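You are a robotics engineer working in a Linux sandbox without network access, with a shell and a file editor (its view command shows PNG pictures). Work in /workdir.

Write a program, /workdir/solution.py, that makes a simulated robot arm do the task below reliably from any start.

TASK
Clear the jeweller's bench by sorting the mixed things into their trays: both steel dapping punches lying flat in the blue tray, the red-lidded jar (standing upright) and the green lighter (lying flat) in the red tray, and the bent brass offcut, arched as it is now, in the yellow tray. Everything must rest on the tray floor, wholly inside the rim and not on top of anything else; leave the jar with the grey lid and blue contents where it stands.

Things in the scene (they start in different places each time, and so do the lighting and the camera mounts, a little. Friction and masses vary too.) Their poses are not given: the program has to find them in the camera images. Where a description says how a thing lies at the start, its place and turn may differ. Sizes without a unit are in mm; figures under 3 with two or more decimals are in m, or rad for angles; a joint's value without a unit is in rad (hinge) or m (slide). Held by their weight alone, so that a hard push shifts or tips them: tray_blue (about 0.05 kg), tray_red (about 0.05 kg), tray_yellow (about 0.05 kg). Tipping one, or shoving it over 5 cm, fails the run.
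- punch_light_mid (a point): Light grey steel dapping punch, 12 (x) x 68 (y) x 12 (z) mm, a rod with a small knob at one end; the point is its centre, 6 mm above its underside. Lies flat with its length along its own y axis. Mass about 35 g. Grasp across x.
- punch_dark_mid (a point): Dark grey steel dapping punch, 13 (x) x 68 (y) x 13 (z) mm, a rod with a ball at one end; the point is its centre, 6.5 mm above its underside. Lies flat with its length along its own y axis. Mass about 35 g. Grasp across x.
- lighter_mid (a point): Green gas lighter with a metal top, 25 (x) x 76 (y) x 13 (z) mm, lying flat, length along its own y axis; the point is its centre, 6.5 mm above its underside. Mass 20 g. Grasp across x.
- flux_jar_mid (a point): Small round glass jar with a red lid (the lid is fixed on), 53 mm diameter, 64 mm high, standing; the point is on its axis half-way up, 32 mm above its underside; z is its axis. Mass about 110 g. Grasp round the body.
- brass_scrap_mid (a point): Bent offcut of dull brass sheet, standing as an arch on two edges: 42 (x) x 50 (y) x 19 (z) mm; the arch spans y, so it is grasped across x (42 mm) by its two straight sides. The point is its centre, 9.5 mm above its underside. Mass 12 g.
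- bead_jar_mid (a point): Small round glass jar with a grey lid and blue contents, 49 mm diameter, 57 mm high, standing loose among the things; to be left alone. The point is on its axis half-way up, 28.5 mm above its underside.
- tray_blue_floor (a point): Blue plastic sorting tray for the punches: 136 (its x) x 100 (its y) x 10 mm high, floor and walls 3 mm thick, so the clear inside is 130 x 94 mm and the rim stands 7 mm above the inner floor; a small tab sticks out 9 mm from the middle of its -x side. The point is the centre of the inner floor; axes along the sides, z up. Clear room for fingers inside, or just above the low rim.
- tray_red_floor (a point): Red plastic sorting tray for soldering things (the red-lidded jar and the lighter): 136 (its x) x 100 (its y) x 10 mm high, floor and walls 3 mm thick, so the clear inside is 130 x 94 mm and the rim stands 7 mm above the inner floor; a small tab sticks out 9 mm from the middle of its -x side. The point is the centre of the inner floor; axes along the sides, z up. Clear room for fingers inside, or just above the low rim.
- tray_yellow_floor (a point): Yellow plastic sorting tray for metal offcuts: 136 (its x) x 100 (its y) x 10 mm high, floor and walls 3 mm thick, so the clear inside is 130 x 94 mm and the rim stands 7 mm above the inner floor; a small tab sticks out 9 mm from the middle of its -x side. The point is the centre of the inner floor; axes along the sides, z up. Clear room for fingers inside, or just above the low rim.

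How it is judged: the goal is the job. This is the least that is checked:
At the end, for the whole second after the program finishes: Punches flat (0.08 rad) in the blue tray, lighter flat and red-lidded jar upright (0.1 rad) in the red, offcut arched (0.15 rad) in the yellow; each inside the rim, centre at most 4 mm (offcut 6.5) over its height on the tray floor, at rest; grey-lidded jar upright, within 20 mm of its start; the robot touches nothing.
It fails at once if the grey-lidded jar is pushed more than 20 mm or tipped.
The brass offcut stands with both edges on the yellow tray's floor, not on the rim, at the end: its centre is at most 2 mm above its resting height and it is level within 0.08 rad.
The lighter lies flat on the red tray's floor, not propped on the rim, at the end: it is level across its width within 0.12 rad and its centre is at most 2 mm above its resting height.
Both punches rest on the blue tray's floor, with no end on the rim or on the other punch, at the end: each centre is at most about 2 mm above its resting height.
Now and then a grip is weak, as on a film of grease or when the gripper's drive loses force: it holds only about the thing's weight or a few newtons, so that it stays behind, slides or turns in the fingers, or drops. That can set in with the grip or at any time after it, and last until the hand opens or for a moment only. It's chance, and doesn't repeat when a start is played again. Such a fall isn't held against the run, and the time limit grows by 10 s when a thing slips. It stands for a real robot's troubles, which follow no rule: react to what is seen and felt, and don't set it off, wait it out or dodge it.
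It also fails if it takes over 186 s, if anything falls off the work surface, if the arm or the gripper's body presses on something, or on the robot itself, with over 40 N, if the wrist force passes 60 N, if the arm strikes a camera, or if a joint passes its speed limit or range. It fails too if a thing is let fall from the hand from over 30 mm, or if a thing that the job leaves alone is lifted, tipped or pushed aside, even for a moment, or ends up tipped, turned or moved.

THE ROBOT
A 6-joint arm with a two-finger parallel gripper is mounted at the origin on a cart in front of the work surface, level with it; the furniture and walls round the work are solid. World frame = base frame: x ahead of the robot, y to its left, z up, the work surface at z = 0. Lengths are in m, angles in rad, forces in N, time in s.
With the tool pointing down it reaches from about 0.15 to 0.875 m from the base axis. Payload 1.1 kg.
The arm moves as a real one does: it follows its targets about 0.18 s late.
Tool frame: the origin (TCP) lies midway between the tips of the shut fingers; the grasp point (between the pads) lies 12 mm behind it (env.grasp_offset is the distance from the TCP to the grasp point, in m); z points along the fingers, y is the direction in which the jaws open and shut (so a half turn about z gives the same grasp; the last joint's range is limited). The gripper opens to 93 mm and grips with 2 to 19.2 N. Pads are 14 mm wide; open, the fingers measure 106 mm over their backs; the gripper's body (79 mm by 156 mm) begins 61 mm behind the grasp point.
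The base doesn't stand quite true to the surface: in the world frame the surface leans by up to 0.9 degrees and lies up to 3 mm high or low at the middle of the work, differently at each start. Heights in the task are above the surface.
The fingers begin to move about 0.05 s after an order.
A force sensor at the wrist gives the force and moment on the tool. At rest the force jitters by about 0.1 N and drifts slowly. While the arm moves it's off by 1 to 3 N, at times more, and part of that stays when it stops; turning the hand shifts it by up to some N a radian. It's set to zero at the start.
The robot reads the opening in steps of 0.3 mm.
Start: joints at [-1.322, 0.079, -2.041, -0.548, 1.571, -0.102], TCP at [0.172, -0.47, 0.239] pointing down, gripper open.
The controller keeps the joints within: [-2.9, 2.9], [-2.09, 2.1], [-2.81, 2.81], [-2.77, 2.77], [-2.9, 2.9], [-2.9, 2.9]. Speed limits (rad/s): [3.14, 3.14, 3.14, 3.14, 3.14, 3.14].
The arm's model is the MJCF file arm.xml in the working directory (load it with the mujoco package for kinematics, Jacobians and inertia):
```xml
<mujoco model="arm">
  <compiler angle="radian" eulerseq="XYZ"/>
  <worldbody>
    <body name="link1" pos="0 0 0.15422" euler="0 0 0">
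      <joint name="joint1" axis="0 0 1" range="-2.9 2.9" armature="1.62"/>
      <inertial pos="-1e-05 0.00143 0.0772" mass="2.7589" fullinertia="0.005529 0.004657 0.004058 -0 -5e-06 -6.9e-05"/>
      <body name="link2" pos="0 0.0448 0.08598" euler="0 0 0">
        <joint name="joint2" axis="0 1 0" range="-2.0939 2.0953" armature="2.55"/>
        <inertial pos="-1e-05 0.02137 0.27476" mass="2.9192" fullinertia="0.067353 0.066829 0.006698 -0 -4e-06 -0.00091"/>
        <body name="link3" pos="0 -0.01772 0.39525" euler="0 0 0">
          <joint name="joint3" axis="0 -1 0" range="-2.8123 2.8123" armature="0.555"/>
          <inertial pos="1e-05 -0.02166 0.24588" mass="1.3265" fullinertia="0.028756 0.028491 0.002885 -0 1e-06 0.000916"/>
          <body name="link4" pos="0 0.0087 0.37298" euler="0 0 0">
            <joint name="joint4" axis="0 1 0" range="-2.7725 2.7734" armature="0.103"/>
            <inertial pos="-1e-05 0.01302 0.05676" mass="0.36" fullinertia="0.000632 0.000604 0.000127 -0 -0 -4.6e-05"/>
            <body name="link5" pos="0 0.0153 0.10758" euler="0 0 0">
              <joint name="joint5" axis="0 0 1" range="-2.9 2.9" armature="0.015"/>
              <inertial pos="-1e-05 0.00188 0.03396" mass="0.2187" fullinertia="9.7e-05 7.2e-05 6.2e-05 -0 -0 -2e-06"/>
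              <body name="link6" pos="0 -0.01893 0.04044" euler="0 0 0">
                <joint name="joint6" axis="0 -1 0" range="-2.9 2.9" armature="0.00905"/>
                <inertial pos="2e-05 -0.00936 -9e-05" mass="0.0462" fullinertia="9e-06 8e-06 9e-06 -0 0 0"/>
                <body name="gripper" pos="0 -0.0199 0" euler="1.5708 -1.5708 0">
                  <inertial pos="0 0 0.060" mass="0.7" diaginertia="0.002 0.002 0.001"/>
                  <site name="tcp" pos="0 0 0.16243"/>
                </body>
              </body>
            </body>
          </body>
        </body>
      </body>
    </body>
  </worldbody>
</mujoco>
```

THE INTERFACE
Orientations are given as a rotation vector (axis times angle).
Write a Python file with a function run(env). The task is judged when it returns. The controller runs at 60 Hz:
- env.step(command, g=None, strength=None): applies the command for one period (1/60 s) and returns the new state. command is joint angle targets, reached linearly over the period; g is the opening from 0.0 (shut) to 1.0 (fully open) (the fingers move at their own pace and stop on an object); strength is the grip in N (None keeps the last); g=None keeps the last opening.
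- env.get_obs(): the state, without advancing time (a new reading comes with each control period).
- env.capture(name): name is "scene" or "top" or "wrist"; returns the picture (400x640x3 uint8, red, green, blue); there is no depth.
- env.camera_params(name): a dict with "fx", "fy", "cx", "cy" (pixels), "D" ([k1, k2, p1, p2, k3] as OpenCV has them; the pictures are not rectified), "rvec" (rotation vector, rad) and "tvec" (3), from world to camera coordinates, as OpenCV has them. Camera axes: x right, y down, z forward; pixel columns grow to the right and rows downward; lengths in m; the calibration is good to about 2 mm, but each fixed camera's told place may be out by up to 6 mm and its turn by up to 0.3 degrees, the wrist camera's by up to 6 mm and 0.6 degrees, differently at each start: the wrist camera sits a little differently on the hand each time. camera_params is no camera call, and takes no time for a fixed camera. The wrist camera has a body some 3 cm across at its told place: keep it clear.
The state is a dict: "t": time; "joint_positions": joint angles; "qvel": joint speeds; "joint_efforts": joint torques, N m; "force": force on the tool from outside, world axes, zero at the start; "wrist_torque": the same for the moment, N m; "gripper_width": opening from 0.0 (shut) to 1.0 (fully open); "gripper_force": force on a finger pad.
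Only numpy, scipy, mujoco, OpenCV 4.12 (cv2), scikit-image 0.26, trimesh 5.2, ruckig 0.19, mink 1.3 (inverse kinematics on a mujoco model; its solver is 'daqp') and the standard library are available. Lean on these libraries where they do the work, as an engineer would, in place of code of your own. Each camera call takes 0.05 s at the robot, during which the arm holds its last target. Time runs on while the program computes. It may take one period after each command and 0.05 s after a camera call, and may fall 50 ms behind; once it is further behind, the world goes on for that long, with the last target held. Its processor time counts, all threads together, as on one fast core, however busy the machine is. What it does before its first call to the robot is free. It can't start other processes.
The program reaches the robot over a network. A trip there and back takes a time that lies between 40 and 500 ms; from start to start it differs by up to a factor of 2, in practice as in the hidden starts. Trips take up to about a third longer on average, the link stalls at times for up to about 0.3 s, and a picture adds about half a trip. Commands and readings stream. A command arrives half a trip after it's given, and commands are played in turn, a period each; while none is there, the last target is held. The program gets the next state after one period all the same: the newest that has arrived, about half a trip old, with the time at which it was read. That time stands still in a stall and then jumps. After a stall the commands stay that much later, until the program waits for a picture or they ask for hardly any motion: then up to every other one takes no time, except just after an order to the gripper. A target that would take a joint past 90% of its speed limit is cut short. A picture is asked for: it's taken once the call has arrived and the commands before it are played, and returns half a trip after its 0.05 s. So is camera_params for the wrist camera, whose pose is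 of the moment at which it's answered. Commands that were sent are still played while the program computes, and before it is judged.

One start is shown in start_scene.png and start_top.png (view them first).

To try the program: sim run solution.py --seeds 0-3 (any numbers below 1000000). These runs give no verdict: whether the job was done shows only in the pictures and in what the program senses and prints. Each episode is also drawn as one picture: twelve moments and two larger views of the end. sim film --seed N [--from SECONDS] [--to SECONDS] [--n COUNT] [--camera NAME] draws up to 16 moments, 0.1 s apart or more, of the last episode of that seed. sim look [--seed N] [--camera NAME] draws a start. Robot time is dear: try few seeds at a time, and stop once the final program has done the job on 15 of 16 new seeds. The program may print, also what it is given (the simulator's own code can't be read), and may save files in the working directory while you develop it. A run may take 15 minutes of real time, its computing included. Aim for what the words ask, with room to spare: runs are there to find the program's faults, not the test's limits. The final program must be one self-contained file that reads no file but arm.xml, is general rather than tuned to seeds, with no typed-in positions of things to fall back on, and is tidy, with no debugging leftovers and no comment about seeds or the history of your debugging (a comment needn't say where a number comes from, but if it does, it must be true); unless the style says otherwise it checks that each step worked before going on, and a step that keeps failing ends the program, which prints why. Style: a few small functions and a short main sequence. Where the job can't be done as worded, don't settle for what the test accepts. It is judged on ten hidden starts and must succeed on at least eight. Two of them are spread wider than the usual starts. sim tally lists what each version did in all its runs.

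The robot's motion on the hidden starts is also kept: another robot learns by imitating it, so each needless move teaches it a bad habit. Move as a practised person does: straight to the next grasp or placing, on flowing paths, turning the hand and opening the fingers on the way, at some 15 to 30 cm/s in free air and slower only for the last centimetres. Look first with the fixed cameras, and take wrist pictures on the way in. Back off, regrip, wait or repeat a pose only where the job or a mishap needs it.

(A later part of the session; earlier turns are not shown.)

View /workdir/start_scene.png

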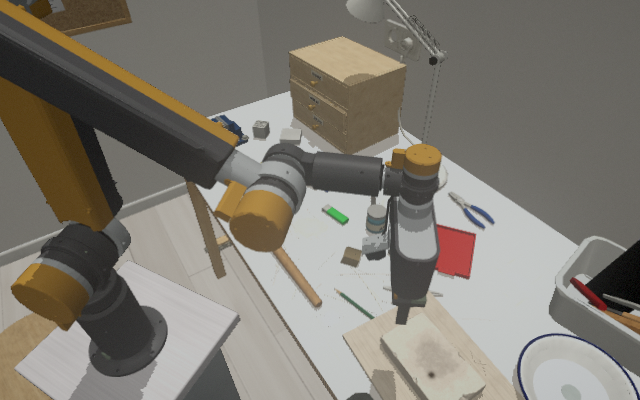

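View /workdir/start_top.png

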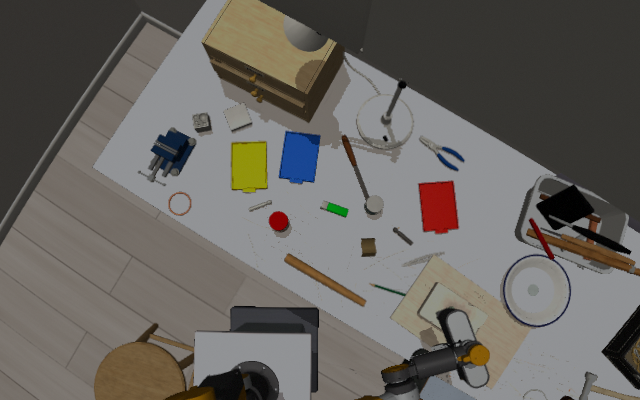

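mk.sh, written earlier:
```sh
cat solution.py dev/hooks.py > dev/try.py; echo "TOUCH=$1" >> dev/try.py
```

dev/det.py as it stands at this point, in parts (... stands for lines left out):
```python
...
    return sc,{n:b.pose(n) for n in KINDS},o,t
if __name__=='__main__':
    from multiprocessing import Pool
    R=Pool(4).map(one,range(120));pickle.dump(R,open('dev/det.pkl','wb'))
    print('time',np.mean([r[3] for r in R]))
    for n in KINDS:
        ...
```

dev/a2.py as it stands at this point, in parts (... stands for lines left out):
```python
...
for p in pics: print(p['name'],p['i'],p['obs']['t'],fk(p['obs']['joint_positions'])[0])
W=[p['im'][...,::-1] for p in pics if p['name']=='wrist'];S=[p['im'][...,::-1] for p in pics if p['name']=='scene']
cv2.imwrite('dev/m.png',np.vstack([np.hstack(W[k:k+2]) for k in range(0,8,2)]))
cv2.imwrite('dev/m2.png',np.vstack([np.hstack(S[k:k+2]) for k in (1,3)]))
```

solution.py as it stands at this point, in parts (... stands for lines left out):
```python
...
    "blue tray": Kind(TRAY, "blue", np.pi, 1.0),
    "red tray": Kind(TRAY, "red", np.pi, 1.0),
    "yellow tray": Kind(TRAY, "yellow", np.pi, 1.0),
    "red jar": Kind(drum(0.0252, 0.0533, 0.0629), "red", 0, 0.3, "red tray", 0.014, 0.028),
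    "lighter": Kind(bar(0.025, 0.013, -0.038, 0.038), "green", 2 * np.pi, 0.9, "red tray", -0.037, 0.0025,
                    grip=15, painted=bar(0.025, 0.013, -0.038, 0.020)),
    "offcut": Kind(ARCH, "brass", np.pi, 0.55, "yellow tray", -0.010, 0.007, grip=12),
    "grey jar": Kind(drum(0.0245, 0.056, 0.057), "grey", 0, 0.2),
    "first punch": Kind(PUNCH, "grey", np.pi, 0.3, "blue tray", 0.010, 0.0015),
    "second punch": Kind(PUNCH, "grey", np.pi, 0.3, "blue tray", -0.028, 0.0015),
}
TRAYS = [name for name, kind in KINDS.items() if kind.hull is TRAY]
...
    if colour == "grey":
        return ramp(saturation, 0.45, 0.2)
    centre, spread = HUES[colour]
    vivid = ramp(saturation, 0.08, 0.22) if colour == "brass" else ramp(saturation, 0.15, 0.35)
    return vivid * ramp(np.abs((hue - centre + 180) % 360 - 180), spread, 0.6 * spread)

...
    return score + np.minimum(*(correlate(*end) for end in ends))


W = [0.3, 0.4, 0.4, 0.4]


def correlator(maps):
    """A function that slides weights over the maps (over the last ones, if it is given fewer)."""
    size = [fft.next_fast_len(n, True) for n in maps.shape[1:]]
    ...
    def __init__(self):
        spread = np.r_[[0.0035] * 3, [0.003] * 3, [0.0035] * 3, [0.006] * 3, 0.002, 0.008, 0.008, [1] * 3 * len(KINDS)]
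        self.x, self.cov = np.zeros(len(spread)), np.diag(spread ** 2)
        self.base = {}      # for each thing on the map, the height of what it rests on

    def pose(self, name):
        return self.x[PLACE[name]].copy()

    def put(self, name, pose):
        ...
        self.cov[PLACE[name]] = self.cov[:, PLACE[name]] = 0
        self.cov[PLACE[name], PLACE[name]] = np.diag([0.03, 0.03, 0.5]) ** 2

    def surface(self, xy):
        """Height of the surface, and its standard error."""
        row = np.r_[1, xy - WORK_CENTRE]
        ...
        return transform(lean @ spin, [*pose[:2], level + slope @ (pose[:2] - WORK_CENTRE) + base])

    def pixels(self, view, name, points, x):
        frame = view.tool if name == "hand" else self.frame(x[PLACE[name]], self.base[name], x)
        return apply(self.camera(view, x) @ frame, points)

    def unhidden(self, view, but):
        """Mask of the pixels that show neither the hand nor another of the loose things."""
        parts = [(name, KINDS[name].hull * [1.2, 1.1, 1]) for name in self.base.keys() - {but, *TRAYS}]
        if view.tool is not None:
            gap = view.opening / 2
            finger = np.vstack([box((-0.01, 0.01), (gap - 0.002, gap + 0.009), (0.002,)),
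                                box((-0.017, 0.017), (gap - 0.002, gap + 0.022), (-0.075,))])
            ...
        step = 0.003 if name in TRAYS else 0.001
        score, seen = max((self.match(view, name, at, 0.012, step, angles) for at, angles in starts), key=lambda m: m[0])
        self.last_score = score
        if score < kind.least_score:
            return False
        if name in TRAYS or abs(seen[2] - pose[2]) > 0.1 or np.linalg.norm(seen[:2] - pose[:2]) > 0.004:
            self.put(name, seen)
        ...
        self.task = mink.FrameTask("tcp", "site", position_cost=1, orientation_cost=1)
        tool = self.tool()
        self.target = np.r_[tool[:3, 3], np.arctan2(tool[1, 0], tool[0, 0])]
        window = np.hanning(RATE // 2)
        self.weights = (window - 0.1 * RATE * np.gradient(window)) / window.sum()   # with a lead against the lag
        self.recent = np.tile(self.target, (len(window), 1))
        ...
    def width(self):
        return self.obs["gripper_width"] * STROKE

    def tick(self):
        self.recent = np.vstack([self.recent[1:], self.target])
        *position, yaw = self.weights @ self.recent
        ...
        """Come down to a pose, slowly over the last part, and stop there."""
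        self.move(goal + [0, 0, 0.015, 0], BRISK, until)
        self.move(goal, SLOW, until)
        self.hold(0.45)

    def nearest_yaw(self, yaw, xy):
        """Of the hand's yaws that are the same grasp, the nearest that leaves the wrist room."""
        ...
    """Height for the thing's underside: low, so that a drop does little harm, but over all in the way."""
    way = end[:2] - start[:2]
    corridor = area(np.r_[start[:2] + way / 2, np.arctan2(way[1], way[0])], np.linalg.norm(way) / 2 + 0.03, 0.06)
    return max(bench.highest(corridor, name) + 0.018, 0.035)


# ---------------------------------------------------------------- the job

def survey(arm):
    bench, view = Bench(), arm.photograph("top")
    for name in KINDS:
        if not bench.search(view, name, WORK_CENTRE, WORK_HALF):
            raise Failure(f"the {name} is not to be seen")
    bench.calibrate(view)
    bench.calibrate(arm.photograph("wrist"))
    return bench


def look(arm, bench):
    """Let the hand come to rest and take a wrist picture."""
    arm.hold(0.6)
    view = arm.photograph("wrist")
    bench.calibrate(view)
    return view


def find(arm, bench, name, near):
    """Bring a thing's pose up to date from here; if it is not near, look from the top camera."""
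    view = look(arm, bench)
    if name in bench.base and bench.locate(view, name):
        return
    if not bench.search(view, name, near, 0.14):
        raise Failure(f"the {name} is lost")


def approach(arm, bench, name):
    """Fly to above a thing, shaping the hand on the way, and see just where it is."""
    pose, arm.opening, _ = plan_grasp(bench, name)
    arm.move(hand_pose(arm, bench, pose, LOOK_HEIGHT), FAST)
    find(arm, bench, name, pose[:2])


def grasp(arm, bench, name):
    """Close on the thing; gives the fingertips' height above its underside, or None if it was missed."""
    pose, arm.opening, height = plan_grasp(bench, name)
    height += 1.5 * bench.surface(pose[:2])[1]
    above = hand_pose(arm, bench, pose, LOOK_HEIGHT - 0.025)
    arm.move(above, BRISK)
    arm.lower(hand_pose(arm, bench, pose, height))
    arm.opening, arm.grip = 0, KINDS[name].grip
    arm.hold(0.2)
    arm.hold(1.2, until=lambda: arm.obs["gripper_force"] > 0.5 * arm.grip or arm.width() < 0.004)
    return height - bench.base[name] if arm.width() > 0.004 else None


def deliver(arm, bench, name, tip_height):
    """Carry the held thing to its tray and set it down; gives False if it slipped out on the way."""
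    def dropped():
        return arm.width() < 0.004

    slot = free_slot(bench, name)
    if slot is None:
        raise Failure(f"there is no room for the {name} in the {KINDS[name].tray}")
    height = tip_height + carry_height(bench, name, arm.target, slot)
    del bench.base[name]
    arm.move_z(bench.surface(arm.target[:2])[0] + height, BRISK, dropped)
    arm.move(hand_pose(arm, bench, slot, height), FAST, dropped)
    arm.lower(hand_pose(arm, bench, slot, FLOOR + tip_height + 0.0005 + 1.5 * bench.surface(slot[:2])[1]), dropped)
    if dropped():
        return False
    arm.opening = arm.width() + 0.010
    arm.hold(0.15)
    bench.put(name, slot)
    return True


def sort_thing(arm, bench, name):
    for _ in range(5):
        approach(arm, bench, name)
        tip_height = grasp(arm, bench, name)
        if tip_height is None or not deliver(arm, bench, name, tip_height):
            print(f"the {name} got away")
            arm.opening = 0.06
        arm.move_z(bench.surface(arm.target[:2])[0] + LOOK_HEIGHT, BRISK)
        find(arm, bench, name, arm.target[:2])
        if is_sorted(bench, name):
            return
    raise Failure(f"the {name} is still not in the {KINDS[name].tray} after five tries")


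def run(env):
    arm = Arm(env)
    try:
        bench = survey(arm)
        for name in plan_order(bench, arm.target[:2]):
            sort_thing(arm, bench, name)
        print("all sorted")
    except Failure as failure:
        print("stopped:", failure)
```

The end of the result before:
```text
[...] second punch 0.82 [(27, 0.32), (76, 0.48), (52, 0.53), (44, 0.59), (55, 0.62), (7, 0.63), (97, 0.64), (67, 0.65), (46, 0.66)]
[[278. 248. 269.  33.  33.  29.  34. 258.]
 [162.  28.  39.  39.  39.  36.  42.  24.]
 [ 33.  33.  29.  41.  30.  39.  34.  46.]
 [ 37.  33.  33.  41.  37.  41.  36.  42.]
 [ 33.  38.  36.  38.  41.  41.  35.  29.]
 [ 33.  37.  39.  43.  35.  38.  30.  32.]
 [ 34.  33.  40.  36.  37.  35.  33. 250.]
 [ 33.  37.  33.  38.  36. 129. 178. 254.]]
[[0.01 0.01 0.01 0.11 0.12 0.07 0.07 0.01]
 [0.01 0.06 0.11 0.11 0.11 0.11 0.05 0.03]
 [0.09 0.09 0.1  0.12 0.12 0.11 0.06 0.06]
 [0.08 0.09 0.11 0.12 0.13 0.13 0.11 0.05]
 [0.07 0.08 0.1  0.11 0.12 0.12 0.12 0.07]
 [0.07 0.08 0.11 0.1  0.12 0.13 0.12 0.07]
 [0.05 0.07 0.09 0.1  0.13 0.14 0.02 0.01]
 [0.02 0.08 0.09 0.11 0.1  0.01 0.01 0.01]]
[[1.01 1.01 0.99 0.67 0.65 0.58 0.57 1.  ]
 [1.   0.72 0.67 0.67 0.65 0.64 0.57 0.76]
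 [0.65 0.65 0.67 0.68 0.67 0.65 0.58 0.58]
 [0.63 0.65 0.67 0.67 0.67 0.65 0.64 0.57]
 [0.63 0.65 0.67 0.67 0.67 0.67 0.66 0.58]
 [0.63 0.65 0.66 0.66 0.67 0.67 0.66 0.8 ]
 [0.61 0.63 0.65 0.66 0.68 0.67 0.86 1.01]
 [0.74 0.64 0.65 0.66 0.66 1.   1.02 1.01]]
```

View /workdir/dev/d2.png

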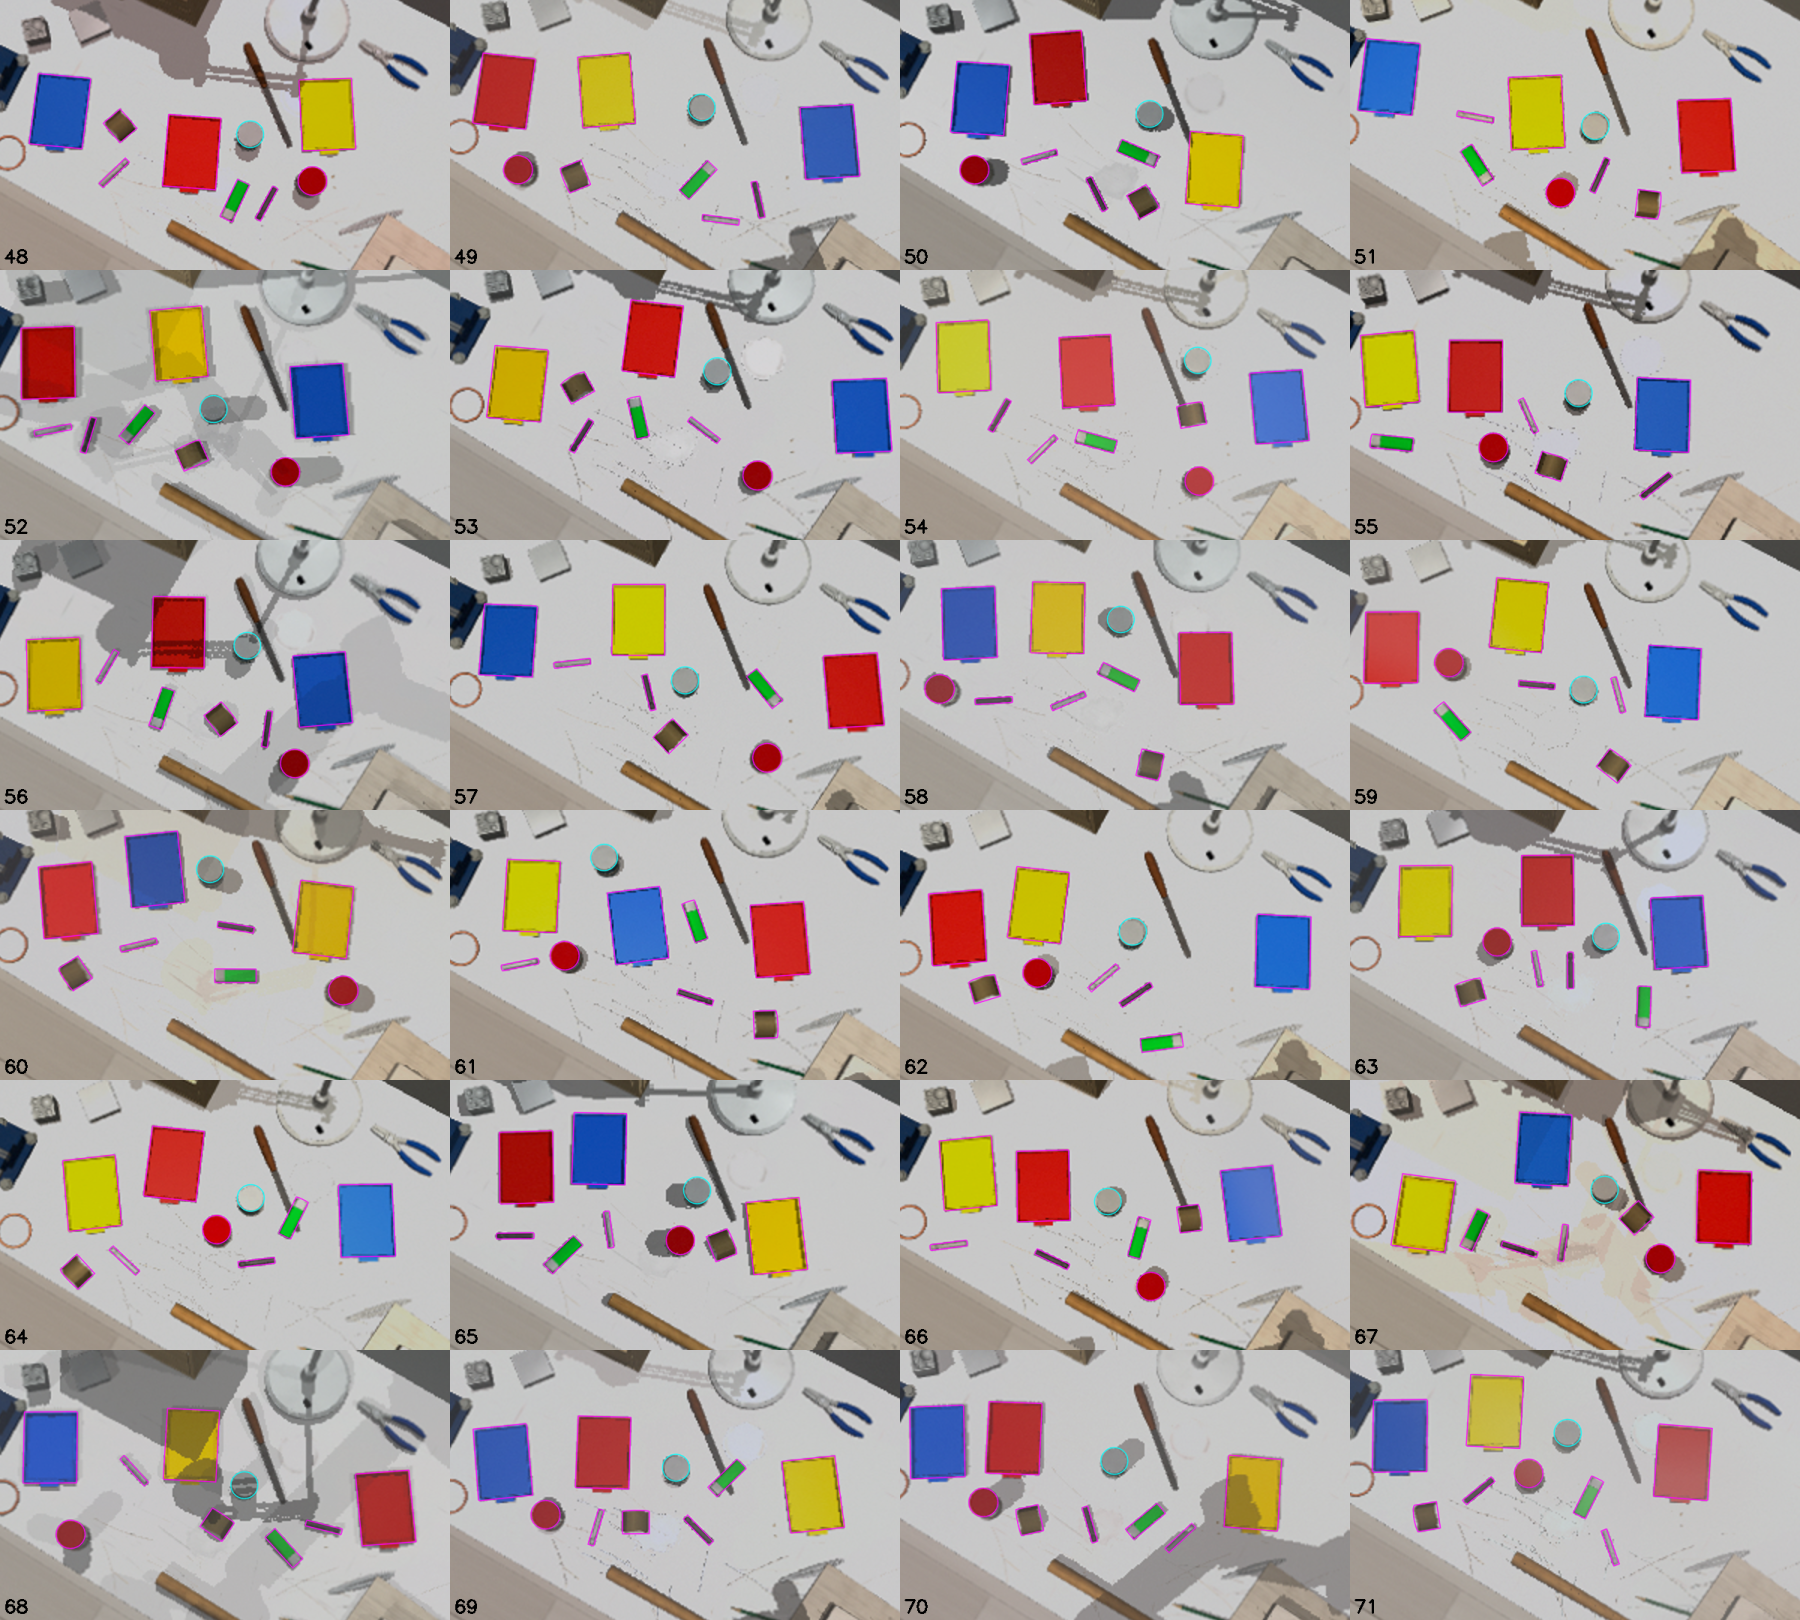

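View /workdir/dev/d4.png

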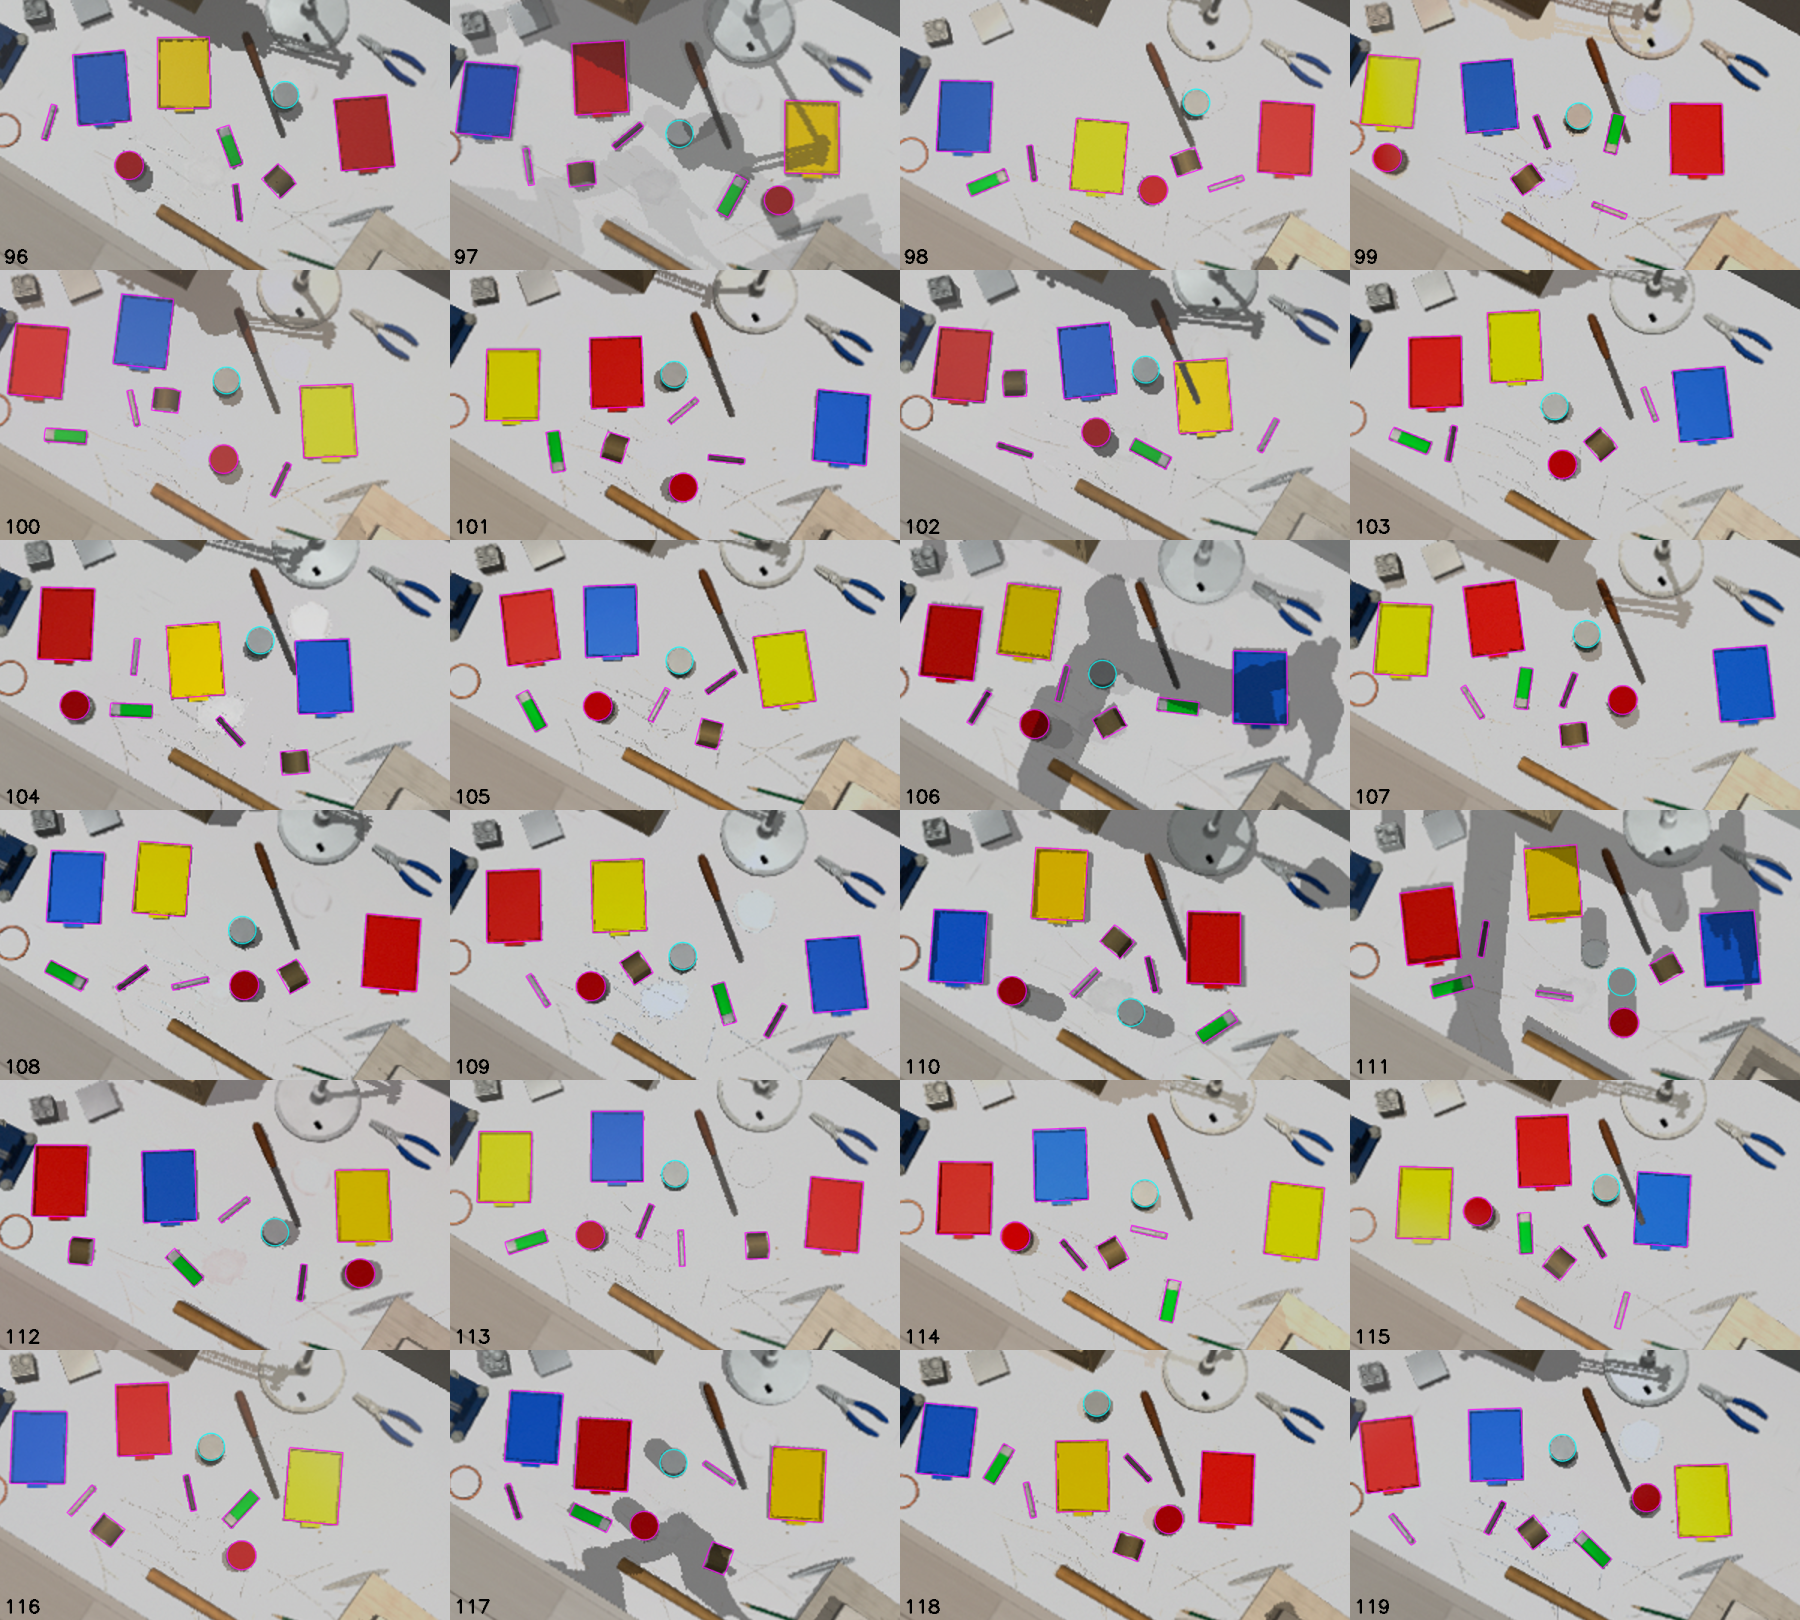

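```bash
cd /workdir; python - <<'E'
s=open('solution.py').read()
s=s.replace("W = [0.3, 0.4, 0.4, 0.4]\n\n\n","").replace("W[0]","0.3").replace("W[1]","0.4").replace("W[2]","0.4").replace("W[3]","0.4")
s=s.replace("ramp(saturation, 0.08, 0.22)","ramp(saturation, 0.05, 0.16)")
s=s.replace('"red", 0, 0.3,','"red", 0, 0.7,').replace('"brass", np.pi, 0.55','"brass", np.pi, 0.65').replace('"grey", 0, 0.2)','"grey", 0, 0.35)').replace('"grey", np.pi, 0.3,','"grey", np.pi, 0.42,')
s=s.replace('''        self.base = {}      # for each thing on the map, the height of what it rests on
''','''        self.base = {}          # for each thing on the map, the height of what it rests on
        self.decoys = []        # world points of marks and tools that were mistaken for a thing
        self.jar_seen = False   # a wrist picture has confirmed where the grey jar is
''')
s=s.replace('''    def surface(self, xy):''','''    def reject(self, name):
        """What was taken for this thing is something else: leave it out of later searches."""
        frame = self.frame(self.pose(name), self.base.pop(name), self.x)
        self.decoys.append(apply(frame, KINDS[name].hull))

    def surface(self, xy):''')
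s=s.replace('''        frame = view.tool if name == "hand" else self.frame(x[PLACE[name]], self.base[name], x)
''','''        """Where points in the frame of a thing, of the hand or of the world are in a picture."""
        frame = {"hand": view.tool, "world": np.eye(4)}.get(name)
        if frame is None:
            frame = self.frame(x[PLACE[name]], self.base[name], x)
''')
s=s.replace('''        if view.tool is not None:
            gap =''','''        parts += [("world", points) for points in self.decoys]
        if view.tool is not None:
            gap =''').replace("neither the hand nor another of the loose things","neither the hand, a decoy nor another of the loose things")
s=s.replace("        if score < kind.least_score:\n","        if score < kind.least_score * (0.7 if view.tool is None else 1):    # the top picture is coarser\n")
s=s.replace('''    return max(bench.highest(corridor, name) + 0.018, 0.035)''','''    unknown = 0.017 if bench.jar_seen else KINDS["grey jar"].height
    return max(bench.highest(corridor, name), unknown) + 0.018''')
s=s.replace('''        window = np.hanning''','''        self.home = self.target.copy()
        window = np.hanning''')
a=s.index("def survey(arm)")
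s=s[:a]+'''def survey(arm):
    bench, view = Bench(), arm.photograph("top")
    for name in KINDS:
        if not bench.search(view, name, WORK_CENTRE, WORK_HALF) and name != "grey jar":
            raise Failure(f"the {name} is not to be seen")
    bench.calibrate(view)
    bench.calibrate(arm.photograph("wrist"))
    return bench


def see(arm, bench, name):
    """Stop and take a wrist picture of a thing; False if it is neither where expected nor near by."""
    arm.hold(0.6)
    view = arm.photograph("wrist")
    bench.calibrate(view)
    if "grey jar" in bench.base and not bench.jar_seen:
        bench.jar_seen = bench.locate(view, "grey jar")
    if name in bench.base and bench.locate(view, name):
        return True
    return bench.search(view, name, arm.target[:2], 0.14)


def approach(arm, bench, name):
    """Fly to above a thing, shaping the hand on the way, and see just where it is."""
    pose, arm.opening, _ = plan_grasp(bench, name)
    arm.move(hand_pose(arm, bench, pose, LOOK_HEIGHT), FAST)
    if see(arm, bench, name):
        return True
    bench.put(name, pose)
    bench.reject(name)
    return False


def recover(arm, bench, name):
    """Clear the top camera's view to look for a lost thing, and go to it."""
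    print(f"looking for the {name}")
    arm.move(arm.home, FAST)
    arm.hold(0.5)
    view = arm.photograph("top")
    for _ in range(3):
        if bench.search(view, name, WORK_CENTRE, WORK_HALF) and approach(arm, bench, name):
            return
    raise Failure(f"the {name} is lost, or has fallen over")


def grasp(arm, bench, name):
    """Close on a thing; gives the fingertips' height above its underside, or None if nothing is held."""
    pose, arm.opening, height = plan_grasp(bench, name)
    if height > bench.base[name] + KINDS[name].height:
        raise Failure(f"there is no room for the fingers beside the {name}")
    height += 1.5 * bench.surface(pose[:2])[1]
    arm.move(hand_pose(arm, bench, pose, LOOK_HEIGHT - 0.025), BRISK)
    arm.lower(hand_pose(arm, bench, pose, height))
    arm.opening, arm.grip = 0, KINDS[name].grip
    arm.hold(0.15)
    arm.hold(1.2, until=lambda: arm.obs["gripper_force"] > 0.5 * arm.grip or arm.is_empty())
    return None if arm.is_empty() else height - bench.base[name]


def deliver(arm, bench, name, tip_height):
    """Carry the held thing to its tray and set it down; False if it slipped out on the way."""
    slot = free_slot(bench, name)
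    if slot is None:
        raise Failure(f"there is no room for the {name} in the {KINDS[name].tray}")
    height = tip_height + carry_height(bench, name, arm.target, slot)
    yaw_in_hand = bench.pose(name)[2] - arm.target[3]
    del bench.base[name]
    arm.move_z(bench.surface(arm.target[:2])[0] + height, BRISK, arm.is_empty)
    arm.move(hand_pose(arm, bench, slot, height), FAST, arm.is_empty)
    release = FLOOR + tip_height + 0.0005 + 1.5 * bench.surface(slot[:2])[1]
    arm.lower(hand_pose(arm, bench, slot, release), arm.is_empty)
    if arm.is_empty():
        return False
    arm.opening = min(arm.width() + 0.010, STROKE)
    arm.hold(0.15)
    bench.put(name, np.r_[slot[:2], arm.target[3] + yaw_in_hand])
    return True


def rise(arm, bench, xy):
    """Lift the hand clear, to look at this place."""
    z = bench.surface(xy)[0] + LOOK_HEIGHT
    arm.move_z(max(arm.target[2], z - 0.025), BRISK)
    arm.move(np.r_[xy, z, arm.target[3]], BRISK)


def sort_thing(arm, bench, name):
    seen = approach(arm, bench, name)
    for _ in range(6):
        if not seen:
            recover(arm, bench, name)
        if is_sorted(bench, name):
            return
        before = bench.pose(name)
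        tip_height = grasp(arm, bench, name)
        if tip_height is None or not deliver(arm, bench, name, tip_height):
            print(f"the {name} got away")
            arm.opening = 0.03
        rise(arm, bench, arm.tool()[:2, 3])
        seen = see(arm, bench, name)
        if seen and tip_height is None and np.linalg.norm(bench.pose(name)[:2] - before[:2]) < 0.002:
            bench.reject(name)      # the fingers shut right through it
            seen = False
    raise Failure(f"the {name} is still not in the {KINDS[name].tray}")


def run(env):
    arm = Arm(env)
    try:
        bench = survey(arm)
        for name in plan_order(bench, arm.target[:2]):
            sort_thing(arm, bench, name)
        print("all sorted")
    except Failure as failure:
        print("stopped:", failure)
'''
s=s.replace('''    def tick(self):''','''    def is_empty(self):
        return self.width() < 0.004

    def tick(self):''').replace("        self.hold(0.45)\n","        self.hold(0.45, until)\n")
s=s.replace("        rise(arm, bench, arm.tool()[:2, 3])\n","        rise(arm, bench, spot)\n").replace('''        if tip_height is None or not deliver(arm, bench, name, tip_height):
            print(f"the {name} got away")
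            arm.opening = 0.03
''','''        if tip_height is not None and deliver(arm, bench, name, tip_height):
            spot = arm.target[:2]
        else:
            print(f"the {name} got away")
            spot, arm.opening = arm.tool()[:2, 3], 0.02
''')
open('solution.py','w').write(s)
E
OMP_NUM_THREADS=1 python dev/det.py | tail -4; python - <<'E'
import pickle,cv2,numpy as np
R=pickle.load(open('dev/det.pkl','rb'))
I=[R[i][2] for i in (27,76,79,44,82,90,25,23,67)]
cv2.imwrite('dev/m2.png',np.vstack([np.hstack(I[k:k+3]) for k in (0,3,6)]))
E
sh dev/mk.sh 1; time sim run dev/try.py --seeds 2-5
```

View /workdir/dev/m2.png

```text
offcut 1.48 [(79, 0.87), (67, 1.26), (71, 1.33), (45, 1.35), (117, 1.35), (5, 1.35), (78, 1.37), (54, 1.38), (11, 1.39)]
grey jar 0.51 [(82, 0.37), (6, 0.38), (64, 0.39), (15, 0.4), (56, 0.4), (40, 0.41), (30, 0.42), (24, 0.42), (4, 0.42)]
first punch 0.94 [(68, 0.71), (67, 0.76), (76, 0.79), (110, 0.8), (45, 0.8), (90, 0.83), (44, 0.84), (20, 0.84), (87, 0.85)]
second punch 0.82 [(27, 0.32), (76, 0.48), (52, 0.53), (44, 0.59), (55, 0.62), (7, 0.63), (97, 0.64), (67, 0.65), (46, 0.66)]
seed 2: ran (53.28 s, 1.23 s of it while the program computed)
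  peaks (forces smoothed over 0.04 s; joint_speed as a share of its limit): {'wrist_N': 17.33, 'joint_speed': 0.58}
  printed:
       3.1 locate grey jar True 0.41 d=[-2. -4.  0.] at [ 0.538 -0.233  0.001]
       3.1 locate lighter True 1.62 d=[0. 0. 0.] at [ 0.368 -0.299  4.258]
       4.8 grasp lighter h=4.1 w=23.7 f=15.0 F=[1.5 1.2 1.7] z=[-3.  1.]
       7.7 deliver lighter True w=23.7..23.7 f=15.0..15.0 F=[2.  2.4 2. ]
       9.2 locate lighter True 1.55 d=[-0.  3.  0.] at [ 0.609 -0.052  3.032]
      10.5 locate second punch True 0.89 d=[-0.8 -0.8 -0. ] at [ 0.53  -0.044 -0.056]
      12.2 grasp second punch h=2.2 w=10.5 f=19.0 F=[0.9 0.9 1.6] z=[0.  0.5]
      13.9 deliver second punch True w=10.5..10.5 f=19.0..19.0 F=[1.2 2.  1.3]
      15.4 locate second punch True 0.64 d=[ 0. -1.  0.] at [ 0.543  0.089 -0.101]
      16.9 locate red jar True 1.79 d=[0. 0. 0.] at [ 0.434  0.021 -0.005]
      18.5 grasp red jar h=28.5 w=50.2 f=16.1 F=[1.  0.7 3.3] z=[1.  0.4]
      20.6 deliver red jar True w=50.2..50.2 f=19.0..19.0 F=[1.6 1.8 3.4]
      21.9 locate red jar True 1.08 d=[0. 0. 0.] at [ 0.659 -0.062 -0.005]
      24.2 locate offcut True 1.42 d=[ 0.  -1.6 -0. ] at [ 0.442 -0.137  1.921]
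      25.9 grasp offcut h=7.4 w=37.9 f=13.1 F=[1.2 1.2 1.2] z=[-0.6  0.3]
      28.4 deliver offcut True w=37.6..37.6 f=11.9..12.0 F=[2.1 2.2 2.2]
      29.9 locate offcut True 1.36 d=[ 1.   1.  -3.4] at [ 0.483 -0.496 -0.144]
      31.8 locate first punch True 0.86 d=[ 1.6 -1.6  0. ] at [ 0.408 -0.236  0.586]
      33.5 grasp first punch h=1.9 w=11.4 f=19.9 F=[1.1 0.7 1.2] z=[-1.6  0.3]
      36.0 deliver first punch True w=11.4..11.7 f=5.7..19.0 F=[1.8 1.9 2.3]
      37.6 locate first punch True 0.72 d=[0. 0. 0.] at [ 0.58   0.085 -0.099]
    all sorted
    done 37.5667 [  0.9   2.4   4.2  -2.6   0.5  -1.6  -1.4  -3.9  -0.5   1.8   1.8 -10.1  -1.1  -3.3  10.7]
    touch lighter [ 0.368 -0.299] at-grasp err -0.72 final err 0.13
    touch offcut [ 0.442 -0.137] at-grasp err -0.15 final err -0.22
    touch red jar [0.434 0.021] at-grasp err -0.15 final err -0.14
seed 3: ran (56.37 s, 1.29 s of it while the program computed)
  peaks (forces smoothed over 0.04 s; joint_speed as a share of its limit): {'wrist_N': 16.17, 'joint_speed': 0.56}
  printed:
       3.4 locate grey jar False 0.25 d=[0. 0. 0.] at [ 0.526 -0.206  0.   ]
       3.4 locate lighter True 1.45 d=[ 0.8 -0.8  0. ] at [ 0.454 -0.248  0.23 ]
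       5.1 grasp lighter h=4.6 w=23.7 f=15.0 F=[1.3 1.  1.2] z=[-1.   1.4]
       7.4 deliver lighter True w=23.4..23.4 f=14.9..14.9 F=[1.6 1.7 1.6]
       8.9 locate grey jar False -0.00 d=[0. 0. 0.] at [ 0.526 -0.206  0.001]
       8.9 locate lighter True 1.57 d=[0. 0. 0.] at [ 0.523 -0.416 -0.085]
      10.9 locate grey jar True 0.50 d=[-1. -4.  0.] at [ 0.524 -0.21   0.001]
      10.9 locate first punch True 0.87 d=[0. 0. 0.] at [ 0.434 -0.347  1.634]
      12.7 grasp first punch h=2.6 w=10.2 f=19.1 F=[1.2 0.7 1.2] z=[-3.1  0.7]
      15.7 deliver first punch True w=10.2..10.2 f=19.0..19.0 F=[2.4 1.6 1.5]
      17.1 locate first punch True 0.54 d=[0. 0. 0.] at [ 0.653 -0.053  3.161]
      18.8 locate red jar True 1.81 d=[0. 0. 0.] at [ 0.49  -0.104 -0.008]
      20.4 grasp red jar h=28.6 w=50.8 f=19.0 F=[1.3 1.2 0.9] z=[-3.2  0.4]
      23.2 deliver red jar True w=50.8..50.8 f=19.0..19.0 F=[1.7 2.1 2.2]
      24.6 locate red jar True 1.04 d=[0. 0. 0.] at [ 0.574 -0.421 -0.008]
      27.1 locate second punch True 0.78 d=[ 0.8 -0.   0. ] at [ 0.386 -0.399  0.525]
      28.8 grasp second punch h=2.2 w=11.7 f=18.9 F=[1.2 1.4 1.9] z=[-6.   0.4]
      32.0 deliver second punch True w=11.7..11.7 f=18.9..18.9 F=[2.1 2.  2. ]
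      33.5 locate second punch True 0.48 d=[-0.   1.  -3.4] at [ 0.614 -0.054 -0.042]
      35.4 locate offcut True 1.21 d=[0. 0. 0.] at [0.455 0.021 1.567]
      37.1 grasp offcut h=7.6 w=37.6 f=11.9 F=[0.8 1.9 1.5] z=[-3.6  0.4]
      39.3 deliver offcut True w=37.6..37.6 f=11.8..11.8 F=[1.3 1.2 1.7]
      40.8 locate offcut True 0.72 d=[ 2. -0.  0.] at [0.588 0.1   0.005]
    all sorted
    done 40.775 [-2.2  0.8  1.9 -0.5 -1.9  1.  -1.4 -0.4  3.9  3.4  8.6 -1.6 -3.8 15.2  3.4]
    touch second punch [ 0.386 -0.399] at-grasp err -0.80 final err -0.83
    touch lighter [ 0.454 -0.248] at-grasp err 2.59 final err -0.94
    touch offcut [0.455 0.021] at-grasp err -1.17 final err -1.17
seed 4: ran (52.72 s, 1.24 s of it while the program computed)
  peaks (forces smoothed over 0.04 s; joint_speed as a share of its limit): {'wrist_N': 16.53, 'joint_speed': 0.62}
  printed:
       3.6 locate grey jar True 0.36 d=[-4.  2.  0.] at [ 0.572 -0.21  -0.001]
       3.6 locate lighter True 1.69 d=[-0.8  0.  -0. ] at [ 0.43  -0.089  5.48 ]
       5.3 grasp lighter h=4.7 w=23.7 f=15.0 F=[0.9 1.1 1.1] z=[1.5 1.5]
       7.2 deliver lighter True w=23.7..23.7 f=15.0..15.0 F=[1.8 1.8 1.8]
       8.7 locate lighter True 1.58 d=[ 0. -1. -0.] at [0.553 0.046 6.302]
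      10.1 locate offcut True 1.25 d=[-1.6 -0.1 -0. ] at [0.429 0.08  0.644]
      11.8 grasp offcut h=8.2 w=37.9 f=12.9 F=[0.7 1.2 1. ] z=[1.  0.8]
      13.9 deliver offcut True w=37.6..37.6 f=11.9..11.9 F=[1.7 1.4 1.5]
      15.3 locate offcut True 0.73 d=[-3.   0.   3.4] at [ 0.61  -0.095  0.072]
      17.6 locate second punch True 0.73 d=[ 0.8  0.  -0. ] at [ 0.438 -0.166  1.986]
      19.3 grasp second punch h=2.3 w=10.5 f=19.0 F=[1.5 1.3 1.4] z=[2.8 0.5]
      21.2 deliver second punch True w=10.5..10.5 f=19.0..19.0 F=[1.5 1.5 1.5]
      22.7 locate second punch True 0.58 d=[ 0. -1. -0.] at [ 0.462 -0.36   3.048]
      25.2 locate first punch True 0.68 d=[0.8 0.  0. ] at [ 0.522 -0.236  0.587]
      26.8 grasp first punch h=2.0 w=11.7 f=19.7 F=[1.3 1.1 1.2] z=[1.8 0.3]
      29.0 deliver first punch True w=11.7..11.7 f=19.0..19.0 F=[1.3 2.1 1.9]
      30.5 locate first punch True 0.57 d=[0. 0. 0.] at [ 0.5   -0.364 -0.093]
      32.1 locate red jar True 1.81 d=[0. 0. 0.] at [ 0.352 -0.29   0.002]
      33.6 grasp red jar h=28.5 w=51.1 f=19.3 F=[1.5 1.1 1.4] z=[3.7 0.3]
      36.4 deliver red jar True w=51.1..51.1 f=19.0..19.0 F=[1.6 1.8 3. ]
      37.7 locate red jar True 1.07 d=[-0.  1.  0.] at [0.601 0.049 0.002]
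    all sorted
    done 37.7 [ 0.8 -2.4 -1.2  2.1  0.3 -3.7 -0.7  2.8 -2.9  5.8  5.4  1.2  2.1 -9.7 -2.8]
    touch red jar [ 0.352 -0.29 ] at-grasp err -0.64 final err -0.66
    touch second punch [ 0.438 -0.166] at-grasp err -0.44 final err -0.71
    touch offcut [0.429 0.08 ] at-grasp err -1.64 final err -0.74
seed 5: ran (63.73 s, 1.42 s of it while the program computed)
  peaks (forces smoothed over 0.04 s; joint_speed as a share of its limit): {'wrist_N': 21.76, 'joint_speed': 0.59}
  printed:
       3.7 locate grey jar False -0.00 d=[0. 0. 0.] at [ 0.438 -0.124  0.001]
       3.7 locate offcut True 1.07 d=[-1.7  0.  -0. ] at [ 0.518 -0.313  0.001]
       5.5 grasp offcut h=8.3 w=37.6 f=11.9 F=[1.2 1.4 2.2] z=[-3.4  0.8]
       6.2 deliver offcut False w=37.6..38.5 f=0.2..11.9 F=[0.9 0.8 1.3]
    the offcut got away
       7.6 locate grey jar False 0.00 d=[0. 0. 0.] at [ 0.437 -0.124  0.001]
       7.6 locate offcut True 1.12 d=[-0.   0.  -3.4] at [ 0.519 -0.317 -0.06 ]
       9.4 grasp offcut h=8.1 w=37.6 f=11.9 F=[1.5 0.9 1.5] z=[-3.6  0.7]
      12.2 deliver offcut True w=37.6..37.6 f=11.9..11.9 F=[1.8 1.6 1.8]
      13.7 locate grey jar False 0.35 d=[0. 0. 0.] at [ 0.436 -0.124  0.003]
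      13.7 locate offcut True 1.04 d=[-3.  0. -0.] at [0.591 0.004 0.009]
      15.5 locate grey jar True 0.55 d=[4. 4. 0.] at [ 0.44  -0.121  0.004]
      15.5 locate lighter True 1.53 d=[0. 0. 0.] at [0.441 0.013 4.205]
      17.3 grasp lighter h=3.9 w=23.7 f=15.2 F=[1.1 1.1 1.5] z=[1.7 0.9]
      19.7 deliver lighter True w=23.7..23.7 f=15.0..15.0 F=[2.  1.7 1.6]
      21.2 locate lighter True 1.50 d=[-0.  1. -0.] at [ 0.541 -0.124  3.064]
      23.1 locate red jar True 1.74 d=[0. 0. 0.] at [0.45  0.091 0.003]
      24.7 grasp red jar h=28.9 w=50.8 f=20.5 F=[0.9 1.2 1. ] z=[2.8 0.6]
      25.6 deliver red jar False w=49.0..51.1 f=6.2..19.0 F=[1.8 1.6 3.5]
    the red jar got away
      27.5 locate red jar True 1.04 d=[0. 0. 0.] at [0.51  0.089 0.   ]
      29.3 grasp red jar h=28.7 w=50.8 f=19.0 F=[1.5 1.2 1.5] z=[2.2 0.5]
      31.4 deliver red jar True w=50.8..50.8 f=19.0..19.0 F=[1.4 1.9 2.8]
      32.8 locate red jar True 0.89 d=[0. 0. 0.] at [ 0.592 -0.129  0.   ]
      35.0 locate first punch True 0.79 d=[0. 0. 0.] at [ 0.438 -0.222  1.869]
      36.8 grasp first punch h=2.1 w=11.4 f=19.0 F=[0.9 1.  1.1] z=[-1.2  0.4]
      39.1 deliver first punch True w=11.4..11.4 f=19.0..19.0 F=[2.1 2.  1.8]
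      40.7 locate first punch True 0.55 d=[-0.  2.  0.] at [ 0.524 -0.433  0.093]
      42.4 locate second punch True 0.68 d=[0.8 0.  2.7] at [ 0.363 -0.319  1.159]
      44.2 grasp second punch h=2.2 w=10.2 f=19.0 F=[1.1 1.2 1.2] z=[-1.7  0.5]
      46.1 deliver second punch True w=10.2..10.2 f=19.0..19.0 F=[2.8 2.  1.6]
      47.6 locate second punch True 0.55 d=[-0.  1.  0.] at [ 0.487 -0.437  0.094]
    all sorted
    done 47.65 [ 0.1  0.4 -0.9  0.3 -0.2 -3.3 -2.4  4.3 -0.   0.2  5.6 -8.8 -0.6 -8.9 13.2]
    touch second punch [ 0.363 -0.319] at-grasp err 0.98 final err 1.01
    touch first punch [ 0.438 -0.222] at-grasp err 0.29 final err 0.42
    touch red jar [0.45  0.091] at-grasp err 0.25 final err 0.39
seed 2 drawn, picture: /workdir/pics/film_8_2.png
seed 3 drawn, picture: /workdir/pics/film_8_3.png
seed 4 drawn, picture: /workdir/pics/film_8_4.png
seed 5 drawn, picture: /workdir/pics/film_8_5.png
4 run

real	4m30.542s
user	0m0.073s
sys	0m0.012s
```

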